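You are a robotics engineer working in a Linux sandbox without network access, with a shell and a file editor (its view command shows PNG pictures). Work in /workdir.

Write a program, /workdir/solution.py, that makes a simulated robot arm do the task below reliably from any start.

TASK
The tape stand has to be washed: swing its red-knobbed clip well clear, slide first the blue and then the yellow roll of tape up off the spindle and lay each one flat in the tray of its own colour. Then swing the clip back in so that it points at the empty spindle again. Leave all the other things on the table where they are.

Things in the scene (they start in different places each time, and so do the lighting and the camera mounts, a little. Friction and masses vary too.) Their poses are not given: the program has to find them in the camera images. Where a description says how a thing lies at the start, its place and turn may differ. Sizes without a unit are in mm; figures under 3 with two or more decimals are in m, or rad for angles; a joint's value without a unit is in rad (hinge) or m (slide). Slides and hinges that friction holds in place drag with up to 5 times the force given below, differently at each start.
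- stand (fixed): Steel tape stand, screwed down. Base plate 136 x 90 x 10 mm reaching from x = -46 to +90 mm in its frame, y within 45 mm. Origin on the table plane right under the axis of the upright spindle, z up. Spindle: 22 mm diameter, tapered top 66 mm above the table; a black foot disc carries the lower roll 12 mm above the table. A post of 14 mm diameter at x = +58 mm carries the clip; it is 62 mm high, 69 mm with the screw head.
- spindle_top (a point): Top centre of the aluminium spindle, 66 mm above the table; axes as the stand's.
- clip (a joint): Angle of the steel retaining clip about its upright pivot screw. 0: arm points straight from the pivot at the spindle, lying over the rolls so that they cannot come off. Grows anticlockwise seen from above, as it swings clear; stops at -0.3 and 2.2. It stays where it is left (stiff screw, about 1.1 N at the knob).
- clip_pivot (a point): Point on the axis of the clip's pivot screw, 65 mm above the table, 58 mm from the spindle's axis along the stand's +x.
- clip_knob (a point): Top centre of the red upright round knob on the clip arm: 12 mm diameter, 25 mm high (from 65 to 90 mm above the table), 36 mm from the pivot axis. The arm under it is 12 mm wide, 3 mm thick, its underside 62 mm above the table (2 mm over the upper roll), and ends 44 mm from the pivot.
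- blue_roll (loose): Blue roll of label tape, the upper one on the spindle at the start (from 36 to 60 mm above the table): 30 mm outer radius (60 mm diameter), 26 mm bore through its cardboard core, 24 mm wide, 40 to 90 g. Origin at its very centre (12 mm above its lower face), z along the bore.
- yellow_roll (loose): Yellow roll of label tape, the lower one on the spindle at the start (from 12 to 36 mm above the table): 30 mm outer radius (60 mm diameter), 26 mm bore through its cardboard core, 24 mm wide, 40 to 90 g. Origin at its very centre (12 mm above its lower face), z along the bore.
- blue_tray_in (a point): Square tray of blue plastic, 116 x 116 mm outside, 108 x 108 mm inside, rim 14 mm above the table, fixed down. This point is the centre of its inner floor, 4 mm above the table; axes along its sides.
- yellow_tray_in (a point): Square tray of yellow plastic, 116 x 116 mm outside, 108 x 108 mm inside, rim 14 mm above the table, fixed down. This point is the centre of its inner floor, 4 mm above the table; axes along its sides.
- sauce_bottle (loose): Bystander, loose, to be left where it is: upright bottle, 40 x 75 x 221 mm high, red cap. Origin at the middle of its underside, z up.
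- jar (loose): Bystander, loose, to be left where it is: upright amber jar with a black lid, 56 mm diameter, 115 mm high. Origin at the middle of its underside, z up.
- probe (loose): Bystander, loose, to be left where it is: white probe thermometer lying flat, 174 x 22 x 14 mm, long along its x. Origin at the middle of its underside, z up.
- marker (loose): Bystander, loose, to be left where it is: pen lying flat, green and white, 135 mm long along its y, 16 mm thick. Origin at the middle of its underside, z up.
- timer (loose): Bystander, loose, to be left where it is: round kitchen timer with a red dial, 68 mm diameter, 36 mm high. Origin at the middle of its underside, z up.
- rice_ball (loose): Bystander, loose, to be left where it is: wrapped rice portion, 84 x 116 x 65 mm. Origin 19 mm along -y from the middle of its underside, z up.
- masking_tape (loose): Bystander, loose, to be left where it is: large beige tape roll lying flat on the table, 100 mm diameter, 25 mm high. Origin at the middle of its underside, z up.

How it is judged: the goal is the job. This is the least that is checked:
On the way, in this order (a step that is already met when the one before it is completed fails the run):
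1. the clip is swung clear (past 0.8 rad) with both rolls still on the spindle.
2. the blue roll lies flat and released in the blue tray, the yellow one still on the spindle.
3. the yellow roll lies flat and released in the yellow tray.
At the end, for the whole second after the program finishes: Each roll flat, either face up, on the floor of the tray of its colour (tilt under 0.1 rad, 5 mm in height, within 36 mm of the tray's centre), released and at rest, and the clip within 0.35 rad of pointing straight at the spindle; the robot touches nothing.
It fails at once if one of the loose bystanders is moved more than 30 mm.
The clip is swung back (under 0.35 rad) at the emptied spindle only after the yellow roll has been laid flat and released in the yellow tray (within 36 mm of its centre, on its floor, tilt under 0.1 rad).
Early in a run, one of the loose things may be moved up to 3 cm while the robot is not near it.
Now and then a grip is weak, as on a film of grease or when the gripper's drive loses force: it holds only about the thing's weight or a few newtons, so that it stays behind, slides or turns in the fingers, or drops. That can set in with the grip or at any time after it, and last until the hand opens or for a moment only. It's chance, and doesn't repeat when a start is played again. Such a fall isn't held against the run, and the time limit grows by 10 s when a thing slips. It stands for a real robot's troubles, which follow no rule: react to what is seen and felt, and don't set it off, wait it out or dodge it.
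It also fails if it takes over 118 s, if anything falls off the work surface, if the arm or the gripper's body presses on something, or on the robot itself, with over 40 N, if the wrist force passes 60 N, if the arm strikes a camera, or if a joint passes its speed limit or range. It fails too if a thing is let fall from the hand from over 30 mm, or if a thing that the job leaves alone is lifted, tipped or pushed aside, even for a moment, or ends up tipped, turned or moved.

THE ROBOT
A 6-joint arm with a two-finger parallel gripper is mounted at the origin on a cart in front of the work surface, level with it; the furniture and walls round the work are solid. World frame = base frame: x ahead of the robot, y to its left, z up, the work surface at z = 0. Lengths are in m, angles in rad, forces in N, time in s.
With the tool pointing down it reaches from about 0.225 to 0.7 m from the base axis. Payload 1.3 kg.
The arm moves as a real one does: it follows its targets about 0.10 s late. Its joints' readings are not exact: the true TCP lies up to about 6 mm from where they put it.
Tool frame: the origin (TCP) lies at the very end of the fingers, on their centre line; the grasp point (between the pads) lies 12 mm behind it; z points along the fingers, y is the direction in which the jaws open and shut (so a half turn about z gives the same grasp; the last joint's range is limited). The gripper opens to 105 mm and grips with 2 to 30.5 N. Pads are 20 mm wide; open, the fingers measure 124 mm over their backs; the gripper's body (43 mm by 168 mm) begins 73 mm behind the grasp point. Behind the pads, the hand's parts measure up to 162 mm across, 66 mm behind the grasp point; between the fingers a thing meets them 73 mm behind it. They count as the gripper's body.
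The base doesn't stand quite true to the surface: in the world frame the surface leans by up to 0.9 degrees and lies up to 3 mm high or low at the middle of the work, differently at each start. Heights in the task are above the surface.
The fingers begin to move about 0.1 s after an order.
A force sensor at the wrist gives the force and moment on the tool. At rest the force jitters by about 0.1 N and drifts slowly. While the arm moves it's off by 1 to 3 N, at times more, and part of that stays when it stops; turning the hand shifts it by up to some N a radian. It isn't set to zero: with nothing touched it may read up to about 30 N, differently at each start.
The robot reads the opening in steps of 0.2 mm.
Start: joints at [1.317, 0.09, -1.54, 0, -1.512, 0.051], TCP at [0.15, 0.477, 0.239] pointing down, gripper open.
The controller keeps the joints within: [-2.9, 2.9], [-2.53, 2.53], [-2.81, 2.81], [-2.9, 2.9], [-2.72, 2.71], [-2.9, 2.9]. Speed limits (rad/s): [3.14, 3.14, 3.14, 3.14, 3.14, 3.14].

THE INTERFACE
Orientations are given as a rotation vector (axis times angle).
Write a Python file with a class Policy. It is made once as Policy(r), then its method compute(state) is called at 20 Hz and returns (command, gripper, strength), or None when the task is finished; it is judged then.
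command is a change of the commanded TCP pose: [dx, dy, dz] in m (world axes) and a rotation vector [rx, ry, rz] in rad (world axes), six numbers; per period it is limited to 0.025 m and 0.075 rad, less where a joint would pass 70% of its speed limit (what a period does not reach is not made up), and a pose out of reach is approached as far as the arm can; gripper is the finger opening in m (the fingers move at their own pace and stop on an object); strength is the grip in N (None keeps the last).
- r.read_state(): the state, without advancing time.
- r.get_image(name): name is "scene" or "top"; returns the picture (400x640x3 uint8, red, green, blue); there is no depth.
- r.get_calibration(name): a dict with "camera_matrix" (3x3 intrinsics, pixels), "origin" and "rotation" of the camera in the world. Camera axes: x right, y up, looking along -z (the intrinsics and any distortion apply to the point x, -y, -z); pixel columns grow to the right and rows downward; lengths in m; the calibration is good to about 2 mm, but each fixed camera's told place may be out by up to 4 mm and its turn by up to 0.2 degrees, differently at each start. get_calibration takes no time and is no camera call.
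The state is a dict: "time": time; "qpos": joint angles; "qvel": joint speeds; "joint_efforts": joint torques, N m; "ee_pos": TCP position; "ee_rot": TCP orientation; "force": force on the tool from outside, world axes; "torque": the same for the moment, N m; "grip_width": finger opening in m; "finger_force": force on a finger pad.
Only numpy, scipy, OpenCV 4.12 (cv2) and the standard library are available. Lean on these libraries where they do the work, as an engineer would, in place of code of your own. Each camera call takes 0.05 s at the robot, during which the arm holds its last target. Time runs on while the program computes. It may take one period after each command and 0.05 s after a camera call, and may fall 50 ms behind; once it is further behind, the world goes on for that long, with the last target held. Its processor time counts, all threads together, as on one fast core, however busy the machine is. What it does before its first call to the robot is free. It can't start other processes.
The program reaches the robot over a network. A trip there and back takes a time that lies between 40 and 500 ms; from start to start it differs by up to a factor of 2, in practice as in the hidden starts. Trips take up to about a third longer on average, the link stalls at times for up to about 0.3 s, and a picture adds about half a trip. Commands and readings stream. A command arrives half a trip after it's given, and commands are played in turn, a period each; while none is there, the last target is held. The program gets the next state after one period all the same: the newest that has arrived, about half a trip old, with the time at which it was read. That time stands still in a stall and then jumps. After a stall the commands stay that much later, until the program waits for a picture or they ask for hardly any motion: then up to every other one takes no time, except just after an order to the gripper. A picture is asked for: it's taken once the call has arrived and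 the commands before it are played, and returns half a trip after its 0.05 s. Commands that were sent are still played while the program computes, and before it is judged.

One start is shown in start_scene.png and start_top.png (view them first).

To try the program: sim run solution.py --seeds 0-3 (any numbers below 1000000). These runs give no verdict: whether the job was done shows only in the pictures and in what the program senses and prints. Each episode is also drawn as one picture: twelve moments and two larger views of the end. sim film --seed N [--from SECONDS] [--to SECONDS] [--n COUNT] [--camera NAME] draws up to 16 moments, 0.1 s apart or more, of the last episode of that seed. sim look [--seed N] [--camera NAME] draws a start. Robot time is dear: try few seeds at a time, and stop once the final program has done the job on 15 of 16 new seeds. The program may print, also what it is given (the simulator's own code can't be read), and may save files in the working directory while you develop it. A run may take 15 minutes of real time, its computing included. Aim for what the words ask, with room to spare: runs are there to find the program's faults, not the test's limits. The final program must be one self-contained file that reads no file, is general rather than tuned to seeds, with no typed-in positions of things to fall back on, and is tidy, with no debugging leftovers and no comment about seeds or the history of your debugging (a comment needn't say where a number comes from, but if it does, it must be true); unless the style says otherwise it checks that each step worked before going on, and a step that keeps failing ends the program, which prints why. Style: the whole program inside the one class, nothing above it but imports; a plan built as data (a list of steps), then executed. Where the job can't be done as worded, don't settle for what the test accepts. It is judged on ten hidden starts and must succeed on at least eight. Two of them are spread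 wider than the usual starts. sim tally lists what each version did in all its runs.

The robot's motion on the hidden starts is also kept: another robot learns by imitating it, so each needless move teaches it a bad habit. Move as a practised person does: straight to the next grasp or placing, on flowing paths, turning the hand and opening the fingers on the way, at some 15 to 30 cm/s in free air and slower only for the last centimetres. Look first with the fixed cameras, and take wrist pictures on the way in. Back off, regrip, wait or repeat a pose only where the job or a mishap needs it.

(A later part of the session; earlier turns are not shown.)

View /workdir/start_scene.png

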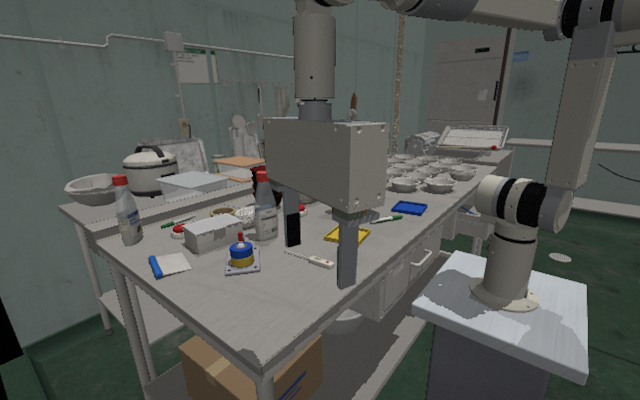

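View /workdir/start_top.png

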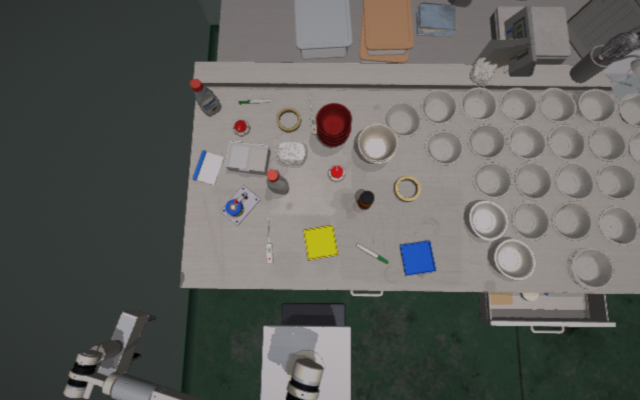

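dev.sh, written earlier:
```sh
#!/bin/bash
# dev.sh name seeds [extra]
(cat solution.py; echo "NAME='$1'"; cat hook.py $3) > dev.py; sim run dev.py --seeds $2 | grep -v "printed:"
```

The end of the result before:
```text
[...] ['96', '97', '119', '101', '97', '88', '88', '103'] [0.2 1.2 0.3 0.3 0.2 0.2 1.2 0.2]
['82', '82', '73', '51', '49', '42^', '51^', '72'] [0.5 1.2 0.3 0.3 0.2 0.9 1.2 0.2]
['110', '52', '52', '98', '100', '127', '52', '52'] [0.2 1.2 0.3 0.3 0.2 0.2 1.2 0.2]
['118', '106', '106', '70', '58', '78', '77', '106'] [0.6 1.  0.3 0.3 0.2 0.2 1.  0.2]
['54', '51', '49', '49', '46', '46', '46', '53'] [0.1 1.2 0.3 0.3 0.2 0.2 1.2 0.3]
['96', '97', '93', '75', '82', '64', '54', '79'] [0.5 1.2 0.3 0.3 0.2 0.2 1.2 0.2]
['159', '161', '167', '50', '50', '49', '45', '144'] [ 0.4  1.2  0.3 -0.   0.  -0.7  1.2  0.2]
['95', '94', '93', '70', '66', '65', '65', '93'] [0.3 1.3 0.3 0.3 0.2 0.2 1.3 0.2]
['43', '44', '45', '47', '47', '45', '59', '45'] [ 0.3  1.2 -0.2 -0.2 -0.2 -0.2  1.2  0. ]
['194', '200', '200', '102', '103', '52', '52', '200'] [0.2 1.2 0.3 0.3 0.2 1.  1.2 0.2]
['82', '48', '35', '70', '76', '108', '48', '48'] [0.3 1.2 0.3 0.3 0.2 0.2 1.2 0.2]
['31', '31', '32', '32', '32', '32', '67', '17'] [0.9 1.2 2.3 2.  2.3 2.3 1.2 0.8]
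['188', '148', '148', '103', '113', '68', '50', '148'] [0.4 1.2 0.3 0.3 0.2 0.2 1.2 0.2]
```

```bash
cd /workdir && cat solution.py && cat dev.sh hook.py
```

```bash
cd /workdir && ./dev.sh k 103,104 2>&1 | tail -60
```

```text
from itertools import product
from types import SimpleNamespace

import cv2
import numpy as np
from scipy import ndimage, optimize
from scipy.spatial.transform import Rotation


class Policy:
    """Swings the clip clear, lays both rolls in their trays and swings the clip back.

    A pose is (x, y, z, yaw, pitch): the TCP, the hand's turn about the vertical and its lean
    about the jaw axis. Actions are generators that yield one command per period and return
    None if they worked, or else the reason why not. Everything is found with the top camera.
    """

    PERIOD = 0.05
    TRIES = 5

    # The stand, in its own frame.
    PIVOT = np.array([0.058, 0.0])
    SCREWS = np.array([[x, y, 0.011] for x in (-0.034, 0.078) for y in (-0.034, 0.034)])
    PLATE_TOP = 0.010
    SPINDLE_TOP = 0.066
    KNOB_ARM = 0.036
    KNOB_TOP = 0.090
    CLIP_CLEAR = 1.5
    CLIP_TOLERANCE = 0.22

    # Rolls and trays.
    ROLL_RADIUS = 0.030
    ROLL_WIDTH = 0.024
    CORE_RADIUS = 0.014
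    SEATS = {"blue": 0.036, "yellow": 0.012}
    TRAY_SIZE = 0.116
    TRAY_FLOOR = 0.004
    TRAY_TOLERANCE = 0.019
    HUES = {"blue": (100, 125), "yellow": (18, 38), "red": (170, 8)}

    # Grasps.
    KNOB_Z = 0.072  # TCP above the table
    FLAT_Z, EDGE_Z = 0.005, 0.019  # TCP above the underside of a flat roll, or of one on its edge
    KNOB_OPENING, KNOB_GRIP = 0.044, 7.0
    ROLL_OPENING, ROLL_GRIP = 0.086, 16.0
    SET_DOWN_GRIP = 4.0
    STIFFNESS = 3000.0  # N/m, of the arm at the TCP

    # The wrist's drum, as measured in pictures: it lies level and square to the arm, above the TCP.
    WRIST_HEIGHT, WRIST_RADIUS = 0.280, 0.020
    WRIST_BANDS = np.array([[0.011, 0.029], [0.042, 0.056]])  # its black bands, along it from the tool axis
    WRIST_BRACKET = np.array([0.022, 0.007])  # the bracket's edge on the outer band: along and over the forearm

    # Motion.
    SPEED, SLIDE, CREEP = 0.28, 0.12, 0.025
    ACCELERATION = 0.8
    TURN_LENGTH = 0.22  # m of path that a radian of turning counts as
    CRUISE_Z = 0.120
    REACH = 0.76

    def __init__(self, r):
        self.robot = r
        self.camera = r.get_calibration("top")
        self.state = r.read_state()
        self.rotation = Rotation.from_rotvec(self.state["ee_rot"])
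        heading = self.rotation.apply([1, 0, 0])
        self.pose = np.r_[self.state["ee_pos"], np.arctan2(heading[1], heading[0]), 0.0]
        self.opening, self.strength = self.state["grip_width"], self.ROLL_GRIP
        self.gripping = False
        self.picture = self.hsv = self.first_picture = None
        self.stand = None
        self.trays = {}
        self.bystanders = {}
        self.rolls = {}  # colour -> how and where it lies; None while that is in doubt
        self.clip = None  # angle; None while that is in doubt
        self.swing = None  # for the gripped knob: the angle to aim at and the hand's yaws on the way
        self.drag = 0.0  # finger force while the clip was last pushed
        self.sightings = []  # from where the joints put the hand to where the camera sees it
        self.felt = np.zeros(2)  # what the grips on the stand add to that
        self.strain = np.zeros(2)  # how far a gripped roll pulls the hand sideways
        self.commands = self.execute(self.make_plan())

    def compute(self, state):
        self.state = state
        return next(self.commands, None)

    # ---------------------------------------------------------------- plan

    def make_plan(self):
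        """Steps as (name, action, arguments, step to go on from if it fails).

        A laid roll is checked in the picture taken during the next grip, when the arm has left
        its tray, and before the gripped thing is moved.
        """
        return [
            ("survey", self.survey, (), "survey"),
            ("grip closed clip", self.grip_knob, (self.CLIP_CLEAR,), "grip closed clip"),
            ("swing clip clear", self.swing_clip, (self.CLIP_CLEAR,), "grip closed clip"),
            ("grip blue", self.grip_roll, ("blue",), "grip blue"),
            ("lay blue", self.lay_roll, ("blue",), "grip blue"),
            ("grip yellow", self.grip_roll, ("yellow",), "grip yellow"),
            ("check blue", self.check_rolls, ("blue",), "grip blue"),
            ("lay yellow", self.lay_roll, ("yellow",), "grip yellow"),
            ("grip open clip", self.grip_knob, (0.0,), "grip open clip"),
            ("check both rolls", self.check_rolls, ("blue", "yellow"), "grip blue"),
            ("swing clip back", self.swing_clip, (0.0,), "grip open clip"),
            ("check clip", self.check_clip, (), "grip open clip"),
            ("last look at rolls", self.check_rolls, ("blue", "yellow"), "grip blue"),
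        ]

    def execute(self, plan):
        names = [step[0] for step in plan]
        failures = dict.fromkeys(names, 0)
        index = 0
        while index < len(plan):
            name, action, arguments, resume = plan[index]
            fault = yield from action(*arguments)
            if fault is None:
                index += 1
                continue
            failures[name] += 1
            print(f"{self.state['time']:.1f} s, {name}: {fault}")
            if failures[name] == self.TRIES:
                print(f"Giving up: '{name}' failed {self.TRIES} times.")
                return
            index = names.index(resume)
        print("Done.")

    # ---------------------------------------------------------------- actions

    def survey(self):
        self.look()
        self.first_picture = self.picture
        yield self.command(self.pose)
        for colour in self.SEATS:
            self.trays[colour] = self.find_tray(colour)
            if self.trays[colour] is None:
                return f"the {colour} tray is not in sight"
        self.stand = self.find_stand()
        if self.stand is None:
            return "the stand is not in sight"
        self.rolls = {colour: self.roll("threaded", self.stand.xy, z) for colour, z in self.SEATS.items()}
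        self.clip = self.find_clip()
        return None

    def grip_knob(self, target):
        if self.clip is None:
            yield from self.withdraw()
            self.clip = self.find_clip()
            if self.clip is None:
                return "the knob is not in sight"
        # The arm gives under the clip's drag, so the hand aims a little beyond the target.
        lead = min(0.03 + 0.035 * self.drag, 0.16)
        end = target + np.copysign(lead, target - self.clip)
        self.swing = end, self.choose_swing(self.clip, end)
        yield from self.reach(self.arc(self.clip, *self.swing)[0], self.KNOB_TOP + 0.005, self.KNOB_OPENING)
        yield from self.grip(0.0, self.KNOB_GRIP)
        if not 0.007 < self.state["grip_width"] < 0.018:
            self.clip = None
            return "the fingers missed the knob"
        return None

    def swing_clip(self, target):
        """Pushes the knob round between jaws that cage it loosely, so that it cannot bind."""
        self.opening, self.strength = self.state["grip_width"] + 0.001, self.ROLL_GRIP
        self.clip = self.angle_of_hand()
        arc = self.arc(self.clip, *self.swing)
        # The hand has been sighted since it came down: it first slides the knob to the middle of the pads.
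        t = np.linspace(0, 1, 10, endpoint=False)[:, None]
        path = np.vstack([(1 - t) ** 2 * self.pose + 2 * t * (1 - t) * arc[0] + t ** 2 * arc[3], arc[3:]])

        def under_way():
            if self.state["grip_width"] > self.opening + 0.008:
                return False
            if self.state["finger_force"] > 0.1:
                self.clip = self.angle_of_hand()
                self.drag = self.state["finger_force"]
            return True

        if (yield from self.follow(path, self.SPEED, under_way)):
            yield from self.hold(10, lambda: under_way() and abs(self.clip - target) > 0.15)
        yield from self.release(self.KNOB_OPENING)
        if abs(self.clip - target) > 0.25:
            self.clip = None
            return "the knob did not come all the way"
        self.clip = target
        return None

    def check_clip(self):
        yield from self.withdraw()
        self.clip = self.find_clip()
        if self.clip is None:
            return "the knob is not in sight"
        if abs(self.clip) > self.CLIP_TOLERANCE:
            self.felt += self.turned([0, 0.5 * self.KNOB_ARM * self.clip], self.stand.yaw)
            return f"the clip is {self.clip:.2f} rad off"
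        return None

    def grip_roll(self, colour):
        roll = self.rolls[colour] or (yield from self.search(colour))
        if roll is None:
            return "the roll is not in sight within reach"
        if roll.lie == "laid":
            return None
        goal = self.choose_grasp(roll)
        if roll.lie == "threaded":
            yield from self.reach(goal, self.SPINDLE_TOP + 0.012, self.ROLL_OPENING)
        else:
            yield from self.reach(goal, roll.z + 0.070, self.ROLL_OPENING, feel=0.035)
        unloaded = self.state["force"]
        yield from self.grip(1.5 * self.ROLL_RADIUS, self.ROLL_GRIP)
        if not self.holds_roll():
            self.rolls[colour] = None
            return "the fingers missed the roll"
        # An off-centre grip presses the roll against the spindle, which shows where that is.
        jaw = self.turned([0, 1], goal[3])
        side_force = jaw @ (self.state["force"] - unloaded)[:2]
        pressed = roll.lie == "threaded" and abs(side_force) > 2
        self.strain = jaw * side_force / self.STIFFNESS if pressed else np.zeros(2)
        self.felt += self.strain
        return None

    def lay_roll(self, colour):
        roll = self.rolls[colour]
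        if roll.lie == "laid":
            return None
        self.rolls[colour] = None
        yield self.command(self.pose + np.r_[self.strain, 0, 0, 0])
        goal = self.choose_set_down(self.trays[colour], roll)
        floor = goal[2]
        goal[2] -= 0.008
        path = self.route(goal, floor + 0.025, carrying=True)
        arriving = np.arange(len(path)) > np.argmax(path[:, 2])
        limit = np.select([arriving & (path[:, 2] < floor + 0.012), ~arriving & (path[:, 2] < self.KNOB_TOP)],
                          [self.CREEP, self.SLIDE], self.SPEED)
        airborne = self.contact_watch(goal, 0.045)
        lifted = False

        def under_way():
            nonlocal lifted
            lifted = lifted or self.state["ee_pos"][2] > floor + 0.045
            # A light grip lets the roll slide in the fingers when it meets the floor.
            if lifted and self.pose[2] < floor + 0.022:
                self.strength = self.SET_DOWN_GRIP
            return self.holds_roll() and (not lifted or airborne())

        yield from self.follow(path, limit, under_way)
        if not self.holds_roll():
            if roll.lie == "threaded" and self.at_stand(self.pose) and self.state["ee_pos"][2] < self.KNOB_TOP - 0.01:
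                self.rolls[colour] = roll
                return "the roll stayed behind on the spindle"
            return "the roll slipped out"
        yield from self.release(self.ROLL_OPENING - 0.010, ease=0.008)
        if roll.lie == "on edge":
            yield from self.search(colour)
            if self.rolls[colour] is None or self.rolls[colour].lie != "laid":
                return "the roll did not tip over into the tray"
        self.rolls[colour] = self.roll("laid", self.trays[colour].xy, self.TRAY_FLOOR)
        return None

    def check_rolls(self, *colours):
        """Where the arm hides a tray, the roll counts as laid because the hand felt it go down."""
        yield from ()
        for colour in colours:
            if self.tray_in_view(colour):
                roll = self.find_flat_roll(colour)
                if roll is None or roll.lie != "laid":
                    self.rolls[colour] = None
                    return f"the {colour} roll is not lying flat in its tray"
        return None

    def search(self, colour):
        """Looks for a roll, with the arm in one place and if need be in a second."""
        for aside in (False, True):
            yield from self.withdraw(aside)
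            self.rolls[colour] = self.find_flat_roll(colour) or self.find_roll_on_edge(colour)
            if self.rolls[colour] is not None:
                break
        return self.rolls[colour]

    # ---------------------------------------------------------------- hand

    def holds_roll(self):
        return 0.048 < self.state["grip_width"] < 0.072

    def contact_watch(self, goal, distance):
        """A test that holds until the upward force jumps within a distance of the goal."""
        forces = []

        def untouched():
            if np.linalg.norm(self.state["ee_pos"] - goal[:3]) > distance:
                return True
            forces.append(self.state["force"][2])
            return forces[-1] - min(forces[-7:]) < 3.5

        return untouched

    def grip(self, opening, strength):
        """Closes the fingers, and takes a picture while they move, which also shows where the hand is."""
        self.opening, self.strength, self.gripping = opening, strength, True
        yield self.command(self.pose)
        self.look()
        if self.at_stand(self.pose):
            self.sightings.append(self.sight_hand(self.robot.read_state()))
        for _ in range(24):
            before = self.state
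            yield self.command(self.pose)
            width = self.state["grip_width"]
            still = self.state["time"] > before["time"] + 0.02 and abs(width - before["grip_width"]) < 0.0008
            if still and (self.state["finger_force"] > 0 or width < opening + 0.002):
                return

    def release(self, opening, ease=0.0):
        """Opens the fingers, easing the hand up by as much as it may be pressing down."""
        self.opening, self.gripping = opening, False
        for _ in range(2):
            yield self.command(self.pose + [0, 0, ease / 2, 0, 0])
        self.strength = self.ROLL_GRIP

    def let_go(self):
        """Opens a hand that a failed step has left closed."""
        if self.gripping:
            yield from self.release(self.ROLL_OPENING if self.opening > 0.03 else self.KNOB_OPENING)

    # ---------------------------------------------------------------- motion

    @staticmethod
    def orientation(poses):
        return Rotation.from_euler("yz", poses[..., [4, 3]]) * Rotation.from_euler("x", np.pi)

    @staticmethod
    def turned(xy, angle):
        cos, sin = np.cos(angle), np.sin(angle)
        return np.stack([cos * xy[0] - sin * xy[1], sin * xy[0] + cos * xy[1]], axis=-1)

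    @staticmethod
    def poses(xy, z, yaws, pitch=0.0):
        return np.column_stack(np.broadcast_arrays(*np.transpose(xy), z, yaws, pitch))

    def command(self, pose):
        rotation = self.orientation(pose)
        change = np.r_[pose[:3] - self.pose[:3], (rotation * self.rotation.inv()).as_rotvec()]
        self.pose, self.rotation = pose, rotation
< truncated lines 344-535 >
...le(self, knob, pivot):
        x, y = self.turned(pivot - knob, -self.stand.yaw)
        return np.arctan2(y, x)

    def angle_of_hand(self):
        """The clip's angle if the knob is between the pads."""
        return self.clip_angle(self.state["ee_pos"][:2], self.stand_point(self.PIVOT))

    @staticmethod
    def roll(lie, xy, z, yaw=None):
        """A roll "threaded", "flat", "on edge" (yaw: its axis) or "laid", its underside at z."""
        return SimpleNamespace(lie=lie, xy=xy, z=z, yaw=yaw)

    # ---------------------------------------------------------------- camera

    def look(self):
        self.picture = self.robot.get_image("top")
        self.hsv = cv2.cvtColor(self.picture, cv2.COLOR_RGB2HSV)
        self.find_bystanders()

    def project(self, xy, z):
        points = np.stack(np.broadcast_arrays(xy[..., 0], xy[..., 1], z), axis=-1) - self.camera["origin"]
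        rays = points @ Rotation.from_rotvec(self.camera["rotation"]).as_matrix() * [1, -1, -1]
        pixels = rays @ self.camera["camera_matrix"].T
        return pixels[..., :2] / pixels[..., 2:]

    def unproject(self, pixels, z):
        """Where the rays through the pixels meet the level z."""
        pixels = np.insert(np.asarray(pixels, float), 2, 1.0, axis=-1)
        rays = pixels @ np.linalg.inv(self.camera["camera_matrix"]).T * [1, -1, -1]
        rays = rays @ Rotation.from_rotvec(self.camera["rotation"]).as_matrix().T
        origin = self.camera["origin"]
        return origin[:2] + rays[..., :2] * (z - origin[2]) / rays[..., 2:]

    def sample(self, image, xy, z):
        rows_columns = np.moveaxis(self.project(np.atleast_2d(xy), z), -1, 0)[::-1]
        return ndimage.map_coordinates(image, rows_columns, order=1, output=np.float32)

    def mask(self, colour):
        low, high = self.HUES[colour]
        hue, saturation, value = cv2.split(self.hsv)
        within = (hue >= low) & (hue <= high) if low < high else (hue >= low) | (hue <= high)
        return (within & (saturation > 100) & (value > 40)).astype(np.uint8)

    def blobs(self, mask, z):
        """The mask's blobs in front of the robot, measured at the level z; yaw is across the long side."""
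        found = []
        for contour in cv2.findContours(mask, cv2.RETR_EXTERNAL, cv2.CHAIN_APPROX_NONE)[0]:
            if len(contour) >= 12:
                outline = self.unproject(contour[:, 0], z).astype(np.float32)
                centre, sides, degrees = cv2.minAreaRect(outline)
                if centre[0] > 0.2 and np.hypot(*centre) < 0.85:
                    found.append(SimpleNamespace(xy=np.array(centre), sides=np.sort(sides),
                                                 yaw=np.radians(degrees - 90 * (sides[0] > sides[1])),
                                                 area=cv2.contourArea(outline)))
        return found

    @staticmethod
    def peak(image, pixel, spread):
        """The sub-pixel centre of the image's bright spot next to a pixel (mean shift)."""
        window = cv2.getGaussianKernel(11, spread)
        for _ in range(8):
            patch = np.maximum(cv2.getRectSubPix(image, (11, 11), tuple(pixel)), 0) + 1e-9
            pixel = pixel + np.array(ndimage.center_of_mass(patch * window * window.T))[::-1] - 5
        return pixel

    # ---------------------------------------------------------------- finding things

    def sight_hand(self, state):
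        """From where the joints put the upright hand to where the camera sees its wrist's black bands."""
        heading, wrist_pitch = state["qpos"][[0, 4]]
        outward, along = np.r_[self.turned([1, 0], heading), 0], np.r_[self.turned([0, 1], heading), 0]
        centre = state["ee_pos"] + [0, 0, self.WRIST_HEIGHT]
        across = np.cross(along, self.camera["origin"] - centre)
        across /= np.linalg.norm(across)
        facing = np.cross(across, along)
        brightness = np.log(self.picture.mean(axis=2) + 20)
        shifts = np.arange(-0.014, 0.014, 0.0004)

        def rise(stations, offset, direction):
            """For each shift and each station along the drum, the step in brightness in a direction."""
            points = centre + offset + np.outer(stations, along) + shifts[:, None, None] * direction
            before, after = points - 0.0016 * direction, points + 0.0016 * direction
            return np.tanh(2 * (self.sample(brightness, after[..., :2], after[..., 2])
                                - self.sample(brightness, before[..., :2], before[..., 2])))

        rims = sum(rise(self.WRIST_BANDS.ravel(), self.WRIST_RADIUS * (facing + side * across), along) @ [-1, 1, -1, 1]
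                   for side in (-0.3, 0, 0.3))
        sideways = shifts[np.argmax(rims)] * along
        inner, outer = (np.linspace(*band, 5)[1:-1] for band in self.WRIST_BANDS)
        forearm = np.sin(wrist_pitch) * outward + [0, 0, np.cos(wrist_pitch)]
        bracket = self.WRIST_BRACKET @ [forearm @ across, forearm @ facing]
        ends = (rise(np.r_[inner, outer], sideways + self.WRIST_RADIUS * across, across).mean(axis=1)
                - rise(outer, sideways + bracket * across, across).mean(axis=1))
        seen = centre + sideways + shifts[np.argmax(ends)] * across
        return self.unproject(self.project(seen[:2], seen[2]), centre[2]) - centre[:2]

    def find_tray(self, colour):
        trays = [blob for blob in self.blobs(self.mask(colour), 0.011)
                 if np.allclose(blob.sides, self.TRAY_SIZE, atol=0.018) and blob.area > 0.82 * blob.sides.prod()]
        return max(trays, key=lambda blob: blob.area, default=None)

    def tray_in_view(self, colour):
        tray = self.trays[colour]
        floor = tray.xy + self.turned(np.mgrid[-0.04:0.04:17j, -0.04:0.04:17j], tray.yaw)
        coloured = cv2.morphologyEx(self.mask(colour), cv2.MORPH_CLOSE, np.ones((11, 11)))
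        return self.sample(coloured, floor, self.ROLL_WIDTH).mean() > 0.95

    def off_centre(self, xy, tray):
        return np.abs(self.turned((xy - tray.xy).T, -tray.yaw)).max(axis=-1)

    def find_stand(self):
        """Finds the spindle inside the blue roll, then fits the plate's four dark screws."""
        rolls = [blob for blob in self.blobs(self.mask("blue"), 0.058)
                 if np.allclose(blob.sides, 2 * self.ROLL_RADIUS, atol=0.014)]
        if not rolls:
            return None
        pixel = self.project(max(rolls, key=lambda blob: blob.area).xy, 0.060)
        white = self.picture.min(axis=2).astype(np.float32)
        white -= np.median(cv2.getRectSubPix(white, (11, 11), tuple(pixel))) + 25
        spindle = self.unproject(self.peak(white, pixel, 2.0), self.SPINDLE_TOP - 0.002)
        knob = self.find_knob(spindle, 0.042)
        if knob is None:
            return None
        grey = self.picture.mean(axis=2, dtype=np.float32) + 1
        dark = 1 - grey / cv2.morphologyEx(grey, cv2.MORPH_CLOSE, np.ones((5, 5)))
        level = self.SCREWS[0, 2]

        def screws(x, y, yaw):
            return self.turned(self.SCREWS.T, yaw) + [x, y]

        yaws = np.arctan2(*(knob - spindle)[::-1]) + np.arange(-0.8, 0.8, 0.02)
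        yaw = max(yaws, key=lambda yaw: np.sqrt(self.sample(dark, screws(*spindle, yaw), level) + 0.01).sum())
        pixels = [self.peak(dark - 0.05, pixel, 1.3) for pixel in self.project(screws(*spindle, yaw), level)]
        seen = self.unproject(pixels, level)
        fit = optimize.least_squares(lambda p: 1000 * np.r_[(screws(*p) - seen).ravel(), p[:2] - spindle],
                                     [*spindle, yaw], loss="cauchy", f_scale=1.5)
        return SimpleNamespace(xy=fit.x[:2], yaw=fit.x[2])

    def find_knob(self, centre, radius):
        """The knob's place, if it is seen within a radius of the centre."""
        level = self.KNOB_TOP - 0.005
        red = (self.picture[..., 0] - 1.35 * self.picture[..., 1:].max(axis=2)).astype(np.float32)
        mask = self.mask("red")
        larger_things = cv2.dilate(cv2.erode(mask, np.ones((7, 7))), np.ones((15, 15)))
        red[larger_things > 0] = 0
        pixels = np.argwhere((red > 10) & (mask > 0))[:, ::-1]
        pixels = pixels[np.linalg.norm(self.unproject(pixels, level) - centre, axis=1) < radius]
        if len(pixels) < 2:
            return None
        return self.unproject(self.peak(red, np.median(pixels, axis=0), 1.8), level)

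    def find_clip(self):
        pivot = self.stand.xy + self.turned(self.PIVOT, self.stand.yaw)
        knob = self.find_knob(pivot, self.KNOB_ARM + 0.012)
        return None if knob is None else self.clip_angle(knob, pivot)

    def find_flat_roll(self, colour):
        """Finds a roll, even in a tray of its colour, as a ring of cardboard with tape all round."""
        red, green, blue = cv2.split(self.picture.astype(np.float32))
        purity = (blue - red if colour == "blue" else green - blue) / (self.hsv[..., 2] + 10.0)
        level = self.ROLL_WIDTH + self.TRAY_FLOOR
        spokes = self.turned([1, 0], np.linspace(0, 2 * np.pi, 12, endpoint=False))

        def best(centres):
            tape = self.sample(purity, centres[:, None] + 0.023 * spokes, level)
            core = self.sample(purity, centres[:, None] + self.CORE_RADIUS * spokes, level)
            bore = self.sample(purity, centres[:, None] + 0.004 * spokes[::3], level)
            scores = np.sort(np.minimum(tape - core, tape - 0.2), axis=1)[:, 2:6].mean(axis=1)
            # In its own tray the floor must show through the bore, or the ring is only a patch of shade.
            at_home = self.off_centre(centres, self.trays[colour]) < self.TRAY_SIZE / 2 - self.CORE_RADIUS
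            scores = np.where(at_home, np.minimum(scores, bore.mean(axis=1) - core.mean(axis=1)), scores)
            return centres[np.argmax(scores)], scores.max()

        near = cv2.morphologyEx(self.mask(colour), cv2.MORPH_CLOSE, np.ones((13, 13)))
        centres = self.unproject(np.argwhere(near)[:, ::-1], level)
        centres = centres[np.linalg.norm(centres, axis=1) < self.REACH]
        if len(centres) == 0:
            return None
        centre, score = best(best(centres)[0] + np.mgrid[-0.003:0.003:7j, -0.003:0.003:7j].reshape(2, -1).T)
        if score < 0.06:
            return None
        pixel = self.project(centre, level)
        if np.linalg.norm(self.unproject(pixel, self.SEATS[colour] + self.ROLL_WIDTH) - self.stand.xy) < 0.012:
            return self.roll("threaded", self.stand.xy, self.SEATS[colour])
        z = self.support(centre)
        laid = self.off_centre(centre, self.trays[colour]) < self.TRAY_TOLERANCE
        return self.roll("laid" if laid else "flat", self.unproject(pixel, z + self.ROLL_WIDTH), z)

    def find_roll_on_edge(self, colour):
        """Finds a roll on its edge as an oblong of its colour that was not in the first picture."""
        changed = cv2.absdiff(self.picture, self.first_picture).max(axis=2) > 20
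        mask = cv2.morphologyEx(self.mask(colour) & changed, cv2.MORPH_CLOSE, np.ones((11, 11)))
        oblongs = [blob for blob in self.blobs(mask, self.ROLL_RADIUS + 0.004)
                   if np.allclose(blob.sides, [0.034, 0.062], atol=0.02) and np.hypot(*blob.xy) < self.REACH
                   and not self.by_the_arm(blob.xy)]
        if not oblongs:
            return None
        oblong = max(oblongs, key=lambda blob: blob.area)
        return self.roll("on edge", oblong.xy, self.support(oblong.xy), oblong.yaw)

    def by_the_arm(self, xy):
        """Whether the arm may hide part of what lies at this place."""
        hand = self.pose[:2]
        return np.linalg.norm(xy - hand * np.clip(xy @ hand / (hand @ hand), 0, 1)) < 0.12

    def support(self, xy):
        """The height of what a roll at this place stands on."""
        if np.linalg.norm(xy - self.stand_point([0.022, 0])) < 0.09:
            return self.PLATE_TOP
        in_tray = any(self.off_centre(xy, tray) < self.TRAY_SIZE / 2 for tray in self.trays.values())
        return self.TRAY_FLOOR if in_tray else 0.0

    def clutter_under_fingers(self, poses):
        """For each pose, a cost for the edges that the first picture shows under the open fingers."""
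        edges = cv2.morphologyEx(self.first_picture, cv2.MORPH_GRADIENT, np.ones((3, 3))).max(axis=2)
        prints = np.array([*product((-0.014, -0.007, 0, 0.007, 0.014), (-0.056, -0.047, -0.038, 0.038, 0.047, 0.056))])
        places = poses[:, None, :2] + self.turned(prints.T, poses[:, 3:4])
        return self.sample(edges, places, 0.008).mean(axis=1) / 10

    def find_bystanders(self):
        """Finds the bottle by its pale red cap and the jar by its dark lid, and follows them later."""
        saturation, value = self.hsv[..., 1], self.hsv[..., 2]
        disc = cv2.getStructuringElement(cv2.MORPH_ELLIPSE, (7, 7))
        caps = cv2.morphologyEx(self.mask("red") & (value > 100), cv2.MORPH_OPEN, disc)
        surroundings = cv2.morphologyEx(cv2.blur(self.picture[..., 1], (5, 5)), cv2.MORPH_CLOSE, np.ones((25, 25)))
        darkness = cv2.subtract(surroundings, cv2.blur(value, (7, 7)))
        lids = (darkness > 0.4 * surroundings) & (darkness > 0.85 * cv2.dilate(darkness, np.ones((25, 25))))
        for name, mask, z, sizes, likeness in (("bottle", caps, 0.215, (0.020, 0.055), 255 - saturation),
                                               ("jar", lids.astype(np.uint8), 0.110, (0.015, 0.090), darkness)):
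            found = [blob for blob in self.blobs(mask, z)
                     if sizes[0] < blob.sides[0] and blob.sides[1] < sizes[1] and blob.xy[0] > 0.33]
            known = self.bystanders.get(name)
            if self.stand is not None:
                found = [blob for blob in found if known is not None and np.linalg.norm(blob.xy - known.xy) < 0.04
                         and abs(blob.area / known.area - 1) < 0.25]
            if found:
                self.bystanders[name] = max(found, key=lambda blob: self.sample(likeness, blob.xy, z)[0])
#!/bin/bash
# dev.sh name seeds [extra]
(cat solution.py; echo "NAME='$1'"; cat hook.py $3) > dev.py; sim run dev.py --seeds $2 | grep -v "printed:"

import pickle as _pk
class Policy(Policy):
    def __init__(s,r):
        s.log=[];s.pics=[];s.tag=''
        super().__init__(r)
    def look(s):
        super().look();s.pics.append((s.picture,s.state,s.tag,s.pose.copy()))
    def make_plan(s):
        def wrap(n,a):
            def f(*x):
                s.tag=n;return (yield from a(*x))
            return f
        return [(p[0],wrap(p[0],p[1]))+tuple(p[2:]) for p in super().make_plan()]
    def tamper(s,c): return c
    def compute(s,st):
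        c=super().compute(st);s.log.append((st,s.pose.copy(),s.opening,s.tag))
        if c is None or len(s.log)%400==0:
            _pk.dump(dict(log=s.log,pics=s.pics,cal=s.camera,stand=s.stand,trays=s.trays,felt=s.felt,clip=s.clip),open('/workdir/logs/%s_%d.pkl'%(NAME,s.stand.xy[0]*1e5),'wb'))
        if c is None: print('id',int(s.stand.xy[0]*1e5),'felt',(s.felt*1000).round(1),'clip',s.clip)
        return c if c is None else s.tamper(c)
```

```text
seed 103: ran (29.23 s)
  peaks (forces smoothed over 0.04 s; joint_speed as a share of its limit): {'wrist_N': 15.74, 'joint_speed': 0.37}
    Done.
    id 43685 felt [0. 0.] clip -0.02872689064732277
seed 104: ran (25.8 s, 0.05 s of it while the program computed)
  peaks (forces smoothed over 0.04 s; joint_speed as a share of its limit): {'wrist_N': 12.11, 'joint_speed': 0.43}
    Done.
    id 50316 felt [0. 0.] clip 0.003890240853888042
seed 103 drawn, picture: /workdir/pics/film_65_103.png
seed 104 drawn, picture: /workdir/pics/film_65_104.png
2 run
```

View /workdir/pics/film_65_103.png

```bash
cd /workdir && sed -n 340,540p solution.py
```

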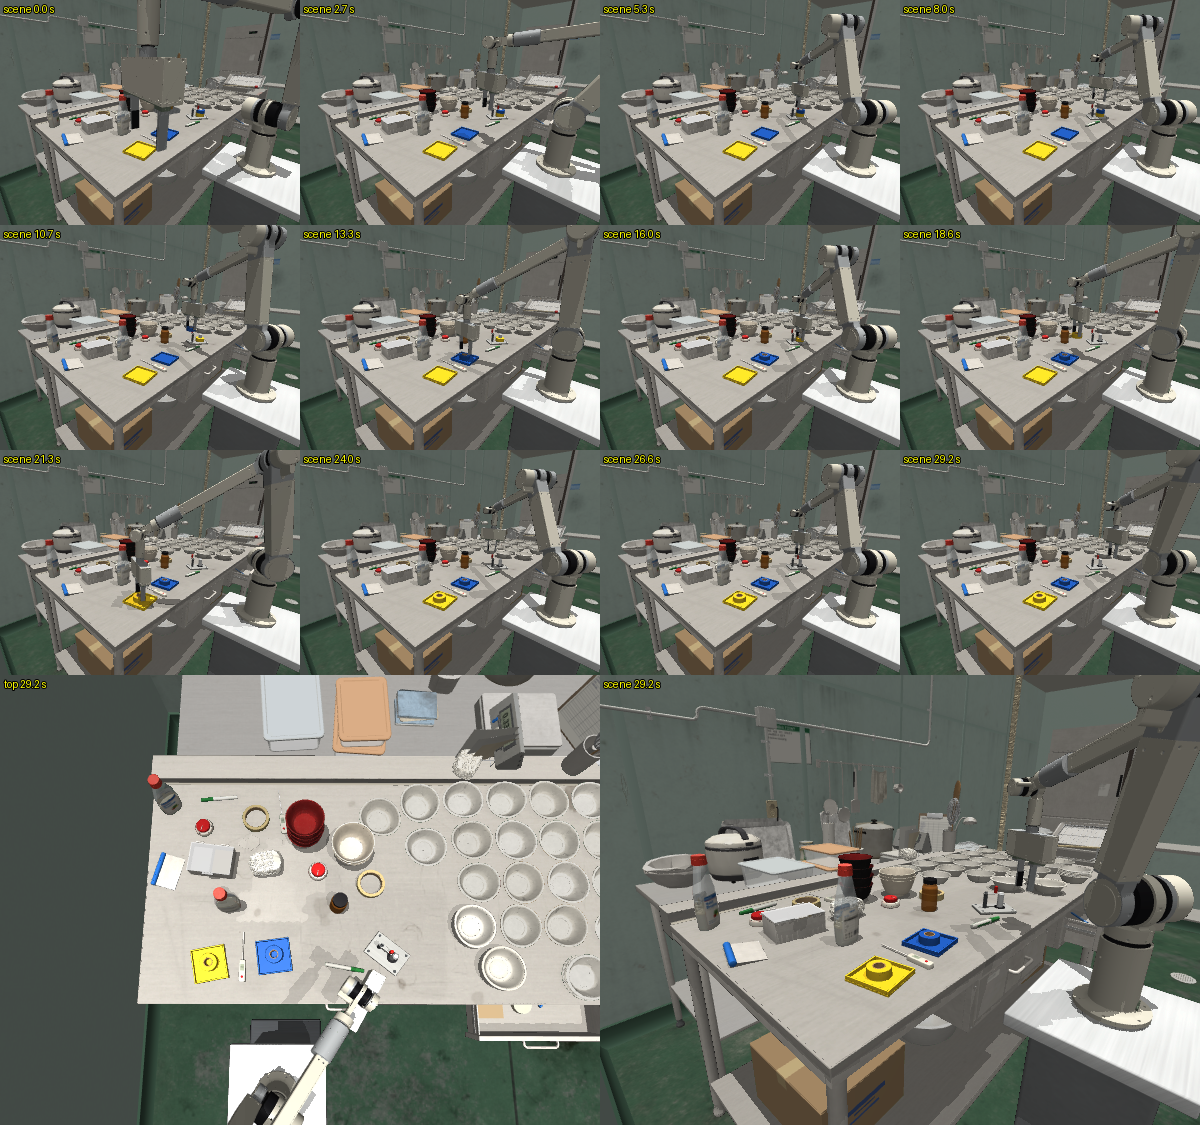

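```text
    def command(self, pose):
        rotation = self.orientation(pose)
        change = np.r_[pose[:3] - self.pose[:3], (rotation * self.rotation.inv()).as_rotvec()]
        self.pose, self.rotation = pose, rotation
        return change, self.opening, self.strength

    def hold(self, periods, proceed=lambda: True):
        for _ in range(periods):
            if not proceed():
                return
            yield self.command(self.pose)

    def follow(self, path, limit, proceed=lambda: True):
        """Plays a dense path within speed and acceleration limits; False if proceed() cut it short."""
        steps = np.diff(path, axis=0) * [1, 1, 1, self.TURN_LENGTH, self.TURN_LENGTH]
        lengths = np.linalg.norm(steps, axis=1) + 1e-9
        along = np.r_[0, np.cumsum(lengths)]
        bends = np.linalg.norm(np.diff(steps / lengths[:, None], axis=0), axis=1)
        cornering = self.ACCELERATION * (lengths[1:] + lengths[:-1]) / (2 * bends + 1e-9)
        squared = np.minimum(np.square(limit), np.r_[0, cornering, 0])
        speed = np.sqrt((squared + 2 * self.ACCELERATION * np.abs(along[:, None] - along)).min(axis=1))
        times = np.r_[0, np.cumsum(2 * lengths / (speed[1:] + speed[:-1] + 1e-9))]
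        ticks = np.arange(0, times[-1] + 2 * self.PERIOD, self.PERIOD)
        poses = np.column_stack([np.interp(ticks, times, column) for column in path.T])
        for pose in ndimage.convolve1d(poses, [0.25, 0.5, 0.25], axis=0, mode="nearest"):
            if not proceed():
                return False
            yield self.command(pose)
        return True

    def reach(self, goal, entry, opening, feel=0.0):
        """Brings the empty hand down to a grasp, setting its opening on the way.

        Over the last stretch `feel` it creeps, and stops just above whatever it meets.
        """
        yield from self.let_go()
        path = self.route(goal, entry)
        remaining = np.linalg.norm(path[:, :3] - goal[:3], axis=1)
        limit = np.where(remaining < feel, self.CREEP, np.minimum(self.SPEED, 0.05 + 4 * remaining))
        risen = min(self.pose[2] + 0.04, self.CRUISE_Z - 0.015)
        untouched = self.contact_watch(goal, feel)

        def under_way():
            if self.pose[2] > risen:
                self.opening = opening
            return untouched()

        if not (yield from self.follow(path, limit, under_way)):
            yield self.command(np.r_[goal[:2], self.state["ee_pos"][2] + 0.001, goal[3:]])
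            yield from self.hold(3)

    def withdraw(self, aside=False):
        """Draws the hand back towards the base, or round it, out of the camera's way, and looks."""
        yield from self.let_go()
        radius, bearing = np.hypot(*self.pose[:2]), np.arctan2(self.pose[1], self.pose[0])
        turn = -np.copysign(0.9, bearing) if aside else 0.0
        xy = self.turned([max(radius - 0.19, 0.28), 0], bearing + turn)
        goal = np.r_[xy, self.CRUISE_Z + 0.01, self.pose[3] + turn, 0]
        if np.linalg.norm(goal - self.pose) > 0.01:
            yield from self.follow(self.route(goal, goal[2]), self.SPEED)
        yield from self.hold(1)
        self.look()

    def route(self, goal, entry, carrying=False):
        """The shortest arch to the goal that keeps clear; it goes straight down below `entry`."""
        bows = [(0, 0), *product((0.03, -0.03, 0.06, -0.06, 0.1, -0.1, 0.15, -0.15), (0, 1, -1))]
        best, best_cost = None, np.inf
        for height, (bow, skew) in product((self.CRUISE_Z, 0.17, 0.275), bows):
            path = self.arch(goal, entry, height, bow, skew)
            radii = np.linalg.norm(path[:, :2], axis=1)
            out_of_reach = max(0.25 - radii.min(), np.hypot(radii, path[:, 2] + 0.06).max() - self.REACH, 0)
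            cost = np.linalg.norm(np.diff(path[:, :3], axis=0), axis=1).sum() + 10 * out_of_reach
            if cost < best_cost:
                crowding = self.crowding(path[::4], self.ROLL_OPENING, self.tall_things(), carrying)
                cost += 0.5 * crowding.max() + crowding.mean()
                if cost < best_cost:
                    best, best_cost = path, cost
        return best

    def arch(self, goal, entry, height, bow, skew):
        """Straight up, round a corner, across, round a corner and straight down.

        The way across is bowed sideways by `bow`, earlier or later as `skew` is 1 or -1.
        """
        start = self.pose
        first, last = max(height, start[2]), max(height, goal[2])
        leave = np.clip(self.KNOB_TOP + 0.005 if self.at_stand(start) else start[2] + 0.04, start[2], first)
        span = goal[:2] - start[:2]
        distance = np.linalg.norm(span) + 1e-9
        corner = min(0.5, 0.09 / distance)
        t = np.linspace(0, 1, 41)[1:]
        share = np.r_[np.zeros(41), corner * t ** 2, corner + (1 - 2 * corner) * t,
                      1 - corner * (1 - t) ** 2, np.ones(40)]
        dip = np.r_[first - start[2], first - start[2] - (leave - start[2]) * t, (first - leave) * (1 - t) ** 2,
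                    np.zeros(40), (last - entry) * t ** 2, last - entry + (entry - goal[2]) * t]
        path = start + np.outer(share, goal - start)
        sideways = 4 * bow * share * (1 - share) * (1 + skew * (1 - 2 * share))
        path[:, :2] += np.outer(sideways, self.turned(span, np.pi / 2) / distance)
        path[:, 2] = first + (last - first) * share - dip
        return path[np.r_[True, np.linalg.norm(np.diff(path, axis=0), axis=1) > 1e-7]]

    # ---------------------------------------------------------------- choosing poses

    def tall_things(self):
        """The tall bystanders as upright cylinders: (x, y, radius, height, wanted clearance)."""
        shapes = {"bottle": [(0.040, 0.150), (0.028, 0.225)], "jar": [(0.034, 0.118)]}
        return [(*self.aim(thing.xy), radius, height, 0.05)
                for name, thing in self.bystanders.items() for radius, height in shapes[name]]

    def stand_parts(self):
        """The spindle, the post and the knob, as cylinders like those of the tall things."""
        parts = [(*self.stand_point([0, 0]), 0.011, self.SPINDLE_TOP, 0.018),
                 (*self.stand_point(self.PIVOT), 0.007, 0.069, 0.018)]
        if self.clip is not None:
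            parts.append((*self.knob_point(self.clip), 0.008, self.KNOB_TOP, 0.018))
        return parts

    def crowding(self, poses, opening, cylinders, carrying=False):
        """For each pose, a cost that grows as the hand comes nearer than wanted to a cylinder."""
        outer = opening / 2 + 0.010
        outline = [*product((-0.022, 0.022), np.linspace(-0.084, 0.084, 13), (-0.078,)),
                   *product((-0.022, 0.0, 0.022), (-0.084, 0.0, 0.084), (-0.078, -0.17)),
                   *product((-0.04, 0.04), (-0.04, 0.04), (-0.22, -0.32)),
                   *product((-0.010, 0.010), (-outer, -opening / 2, opening / 2, outer), (0.0,))]
        if carrying:
            outline += product((-0.028, 0.028), (-0.02, 0.02), (0.015,))
        points = poses[:, None, :3] + np.array(outline) @ self.orientation(poses).as_matrix().transpose(0, 2, 1)
        cost = np.zeros(len(poses))
        for x, y, radius, height, wanted in cylinders:
            beside = np.hypot(points[..., 0] - x, points[..., 1] - y) - radius
            gap = np.maximum(beside, 1.5 * (points[..., 2] - height)).min(axis=1)
            cost += 6 * np.maximum(1 - gap / wanted, 0) ** 2
        return cost

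    def effort(self, poses):
        """Cost of turning the hand to each pose; prohibitive near the arm's limits."""
        last_joint = np.arctan2(poses[:, 1], poses[:, 0]) - poses[:, 3]
        wrist = poses[:, :2] + self.turned([self.WRIST_HEIGHT * np.sin(poses[:, 4]), 0], poses[:, 3])
        awkward = (poses[:, 4] != 0) & (np.abs(np.linalg.norm(wrist, axis=1) - 0.52) > 0.18)
        return 0.25 * np.abs(poses[:, 3] - self.pose[3]) + 100 * ((np.abs(last_joint) > 2.6) | awkward)

    def choose_pose(self, poses, cost=0.0):
        crowding = self.crowding(poses, self.ROLL_OPENING, self.tall_things() + self.stand_parts())
        return poses[np.argmin(cost + crowding + self.effort(poses))]

    def choose_grasp(self, roll):
        """A grip across the roll's diameter, turned so that the fingers and the hand have room."""
        turns = np.linspace(-2 * np.pi, 2 * np.pi, 145)
        skew = np.abs((turns + np.pi / 2) % np.pi - np.pi / 2)
        if roll.lie == "threaded":
            poses = self.poses(self.stand_point([0, 0]), roll.z + self.FLAT_Z, self.stand.yaw + turns)
            return self.choose_pose(poses, 0.3 * skew ** 2 + 100 * (skew > 0.9))
        if roll.lie == "on edge":
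            poses = self.poses(self.aim(roll.xy), roll.z + self.EDGE_Z, roll.yaw + turns)
            return self.choose_pose(poses, 20 * skew ** 2)
        poses = self.poses(self.aim(roll.xy), roll.z + self.FLAT_Z, turns)
        return self.choose_pose(poses, self.clutter_under_fingers(poses))

    def choose_set_down(self, tray, roll):
        """The pose at which the roll meets the tray's floor; one held on edge is leaned to tip over."""
        yaws = self.pose[3] + np.linspace(-np.pi, np.pi, 73)
        if roll.lie == "on edge":
            xy = self.aim(tray.xy) - self.turned([0.022, 0], yaws)
            return self.choose_pose(self.poses(xy, self.TRAY_FLOOR + self.EDGE_Z + 0.004, yaws, 0.8))
        return self.choose_pose(self.poses(self.aim(tray.xy), self.TRAY_FLOOR + self.FLAT_Z, yaws))

    def choose_swing(self, start, end):
        """The hand's yaws along the knob's arc: jaws as square to the clip's arm as the bystanders allow."""
        options = []
        for skews in product((-0.8, -0.55, -0.25, 0, 0.25, 0.55, 0.8), repeat=2):
            yaws = self.stand.yaw + np.linspace(start + skews[0], end + skews[1], 41)
            path = self.arc(start, end, yaws)
            cost = (self.crowding(path[::10], self.KNOB_OPENING, self.tall_things()).max()
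                    + sum(skew ** 2 + 2 * skew ** 4 for skew in skews) + 0.45 * abs(yaws[-1] - yaws[0]))
            for turn in np.pi * np.arange(-2, 3):
                options.append((cost + self.effort(path[[0, -1]] + [0, 0, 0, turn, 0]).mean(), yaws + turn))
        return min(options, key=lambda option: option[0])[1]

    def arc(self, start, end, yaws):
        return self.poses(self.knob_point(np.linspace(start, end, len(yaws))), self.KNOB_Z, yaws)

    def aim(self, xy):
        """Where to send the hand for it to land on a place seen by the camera."""
        return xy - np.median(self.sightings, axis=0) if self.sightings else xy

    def at_stand(self, pose):
        return np.linalg.norm(pose[:2] - self.stand.xy) < 0.11

    def stand_point(self, xy):
        """Where the hand finds a point of the stand."""
        return self.aim(self.stand.xy) + self.felt + self.turned(xy, self.stand.yaw)

    def knob_point(self, angle):
        return self.stand_point(self.PIVOT) - self.turned([self.KNOB_ARM, 0], self.stand.yaw + angle)

    def clip_angle(self, knob, pivot):
        x, y = self.turned(pivot - knob, -self.stand.yaw)
        return np.arctan2(y, x)

    def angle_of_hand(self):
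        """The clip's angle if the knob is between the pads."""
```

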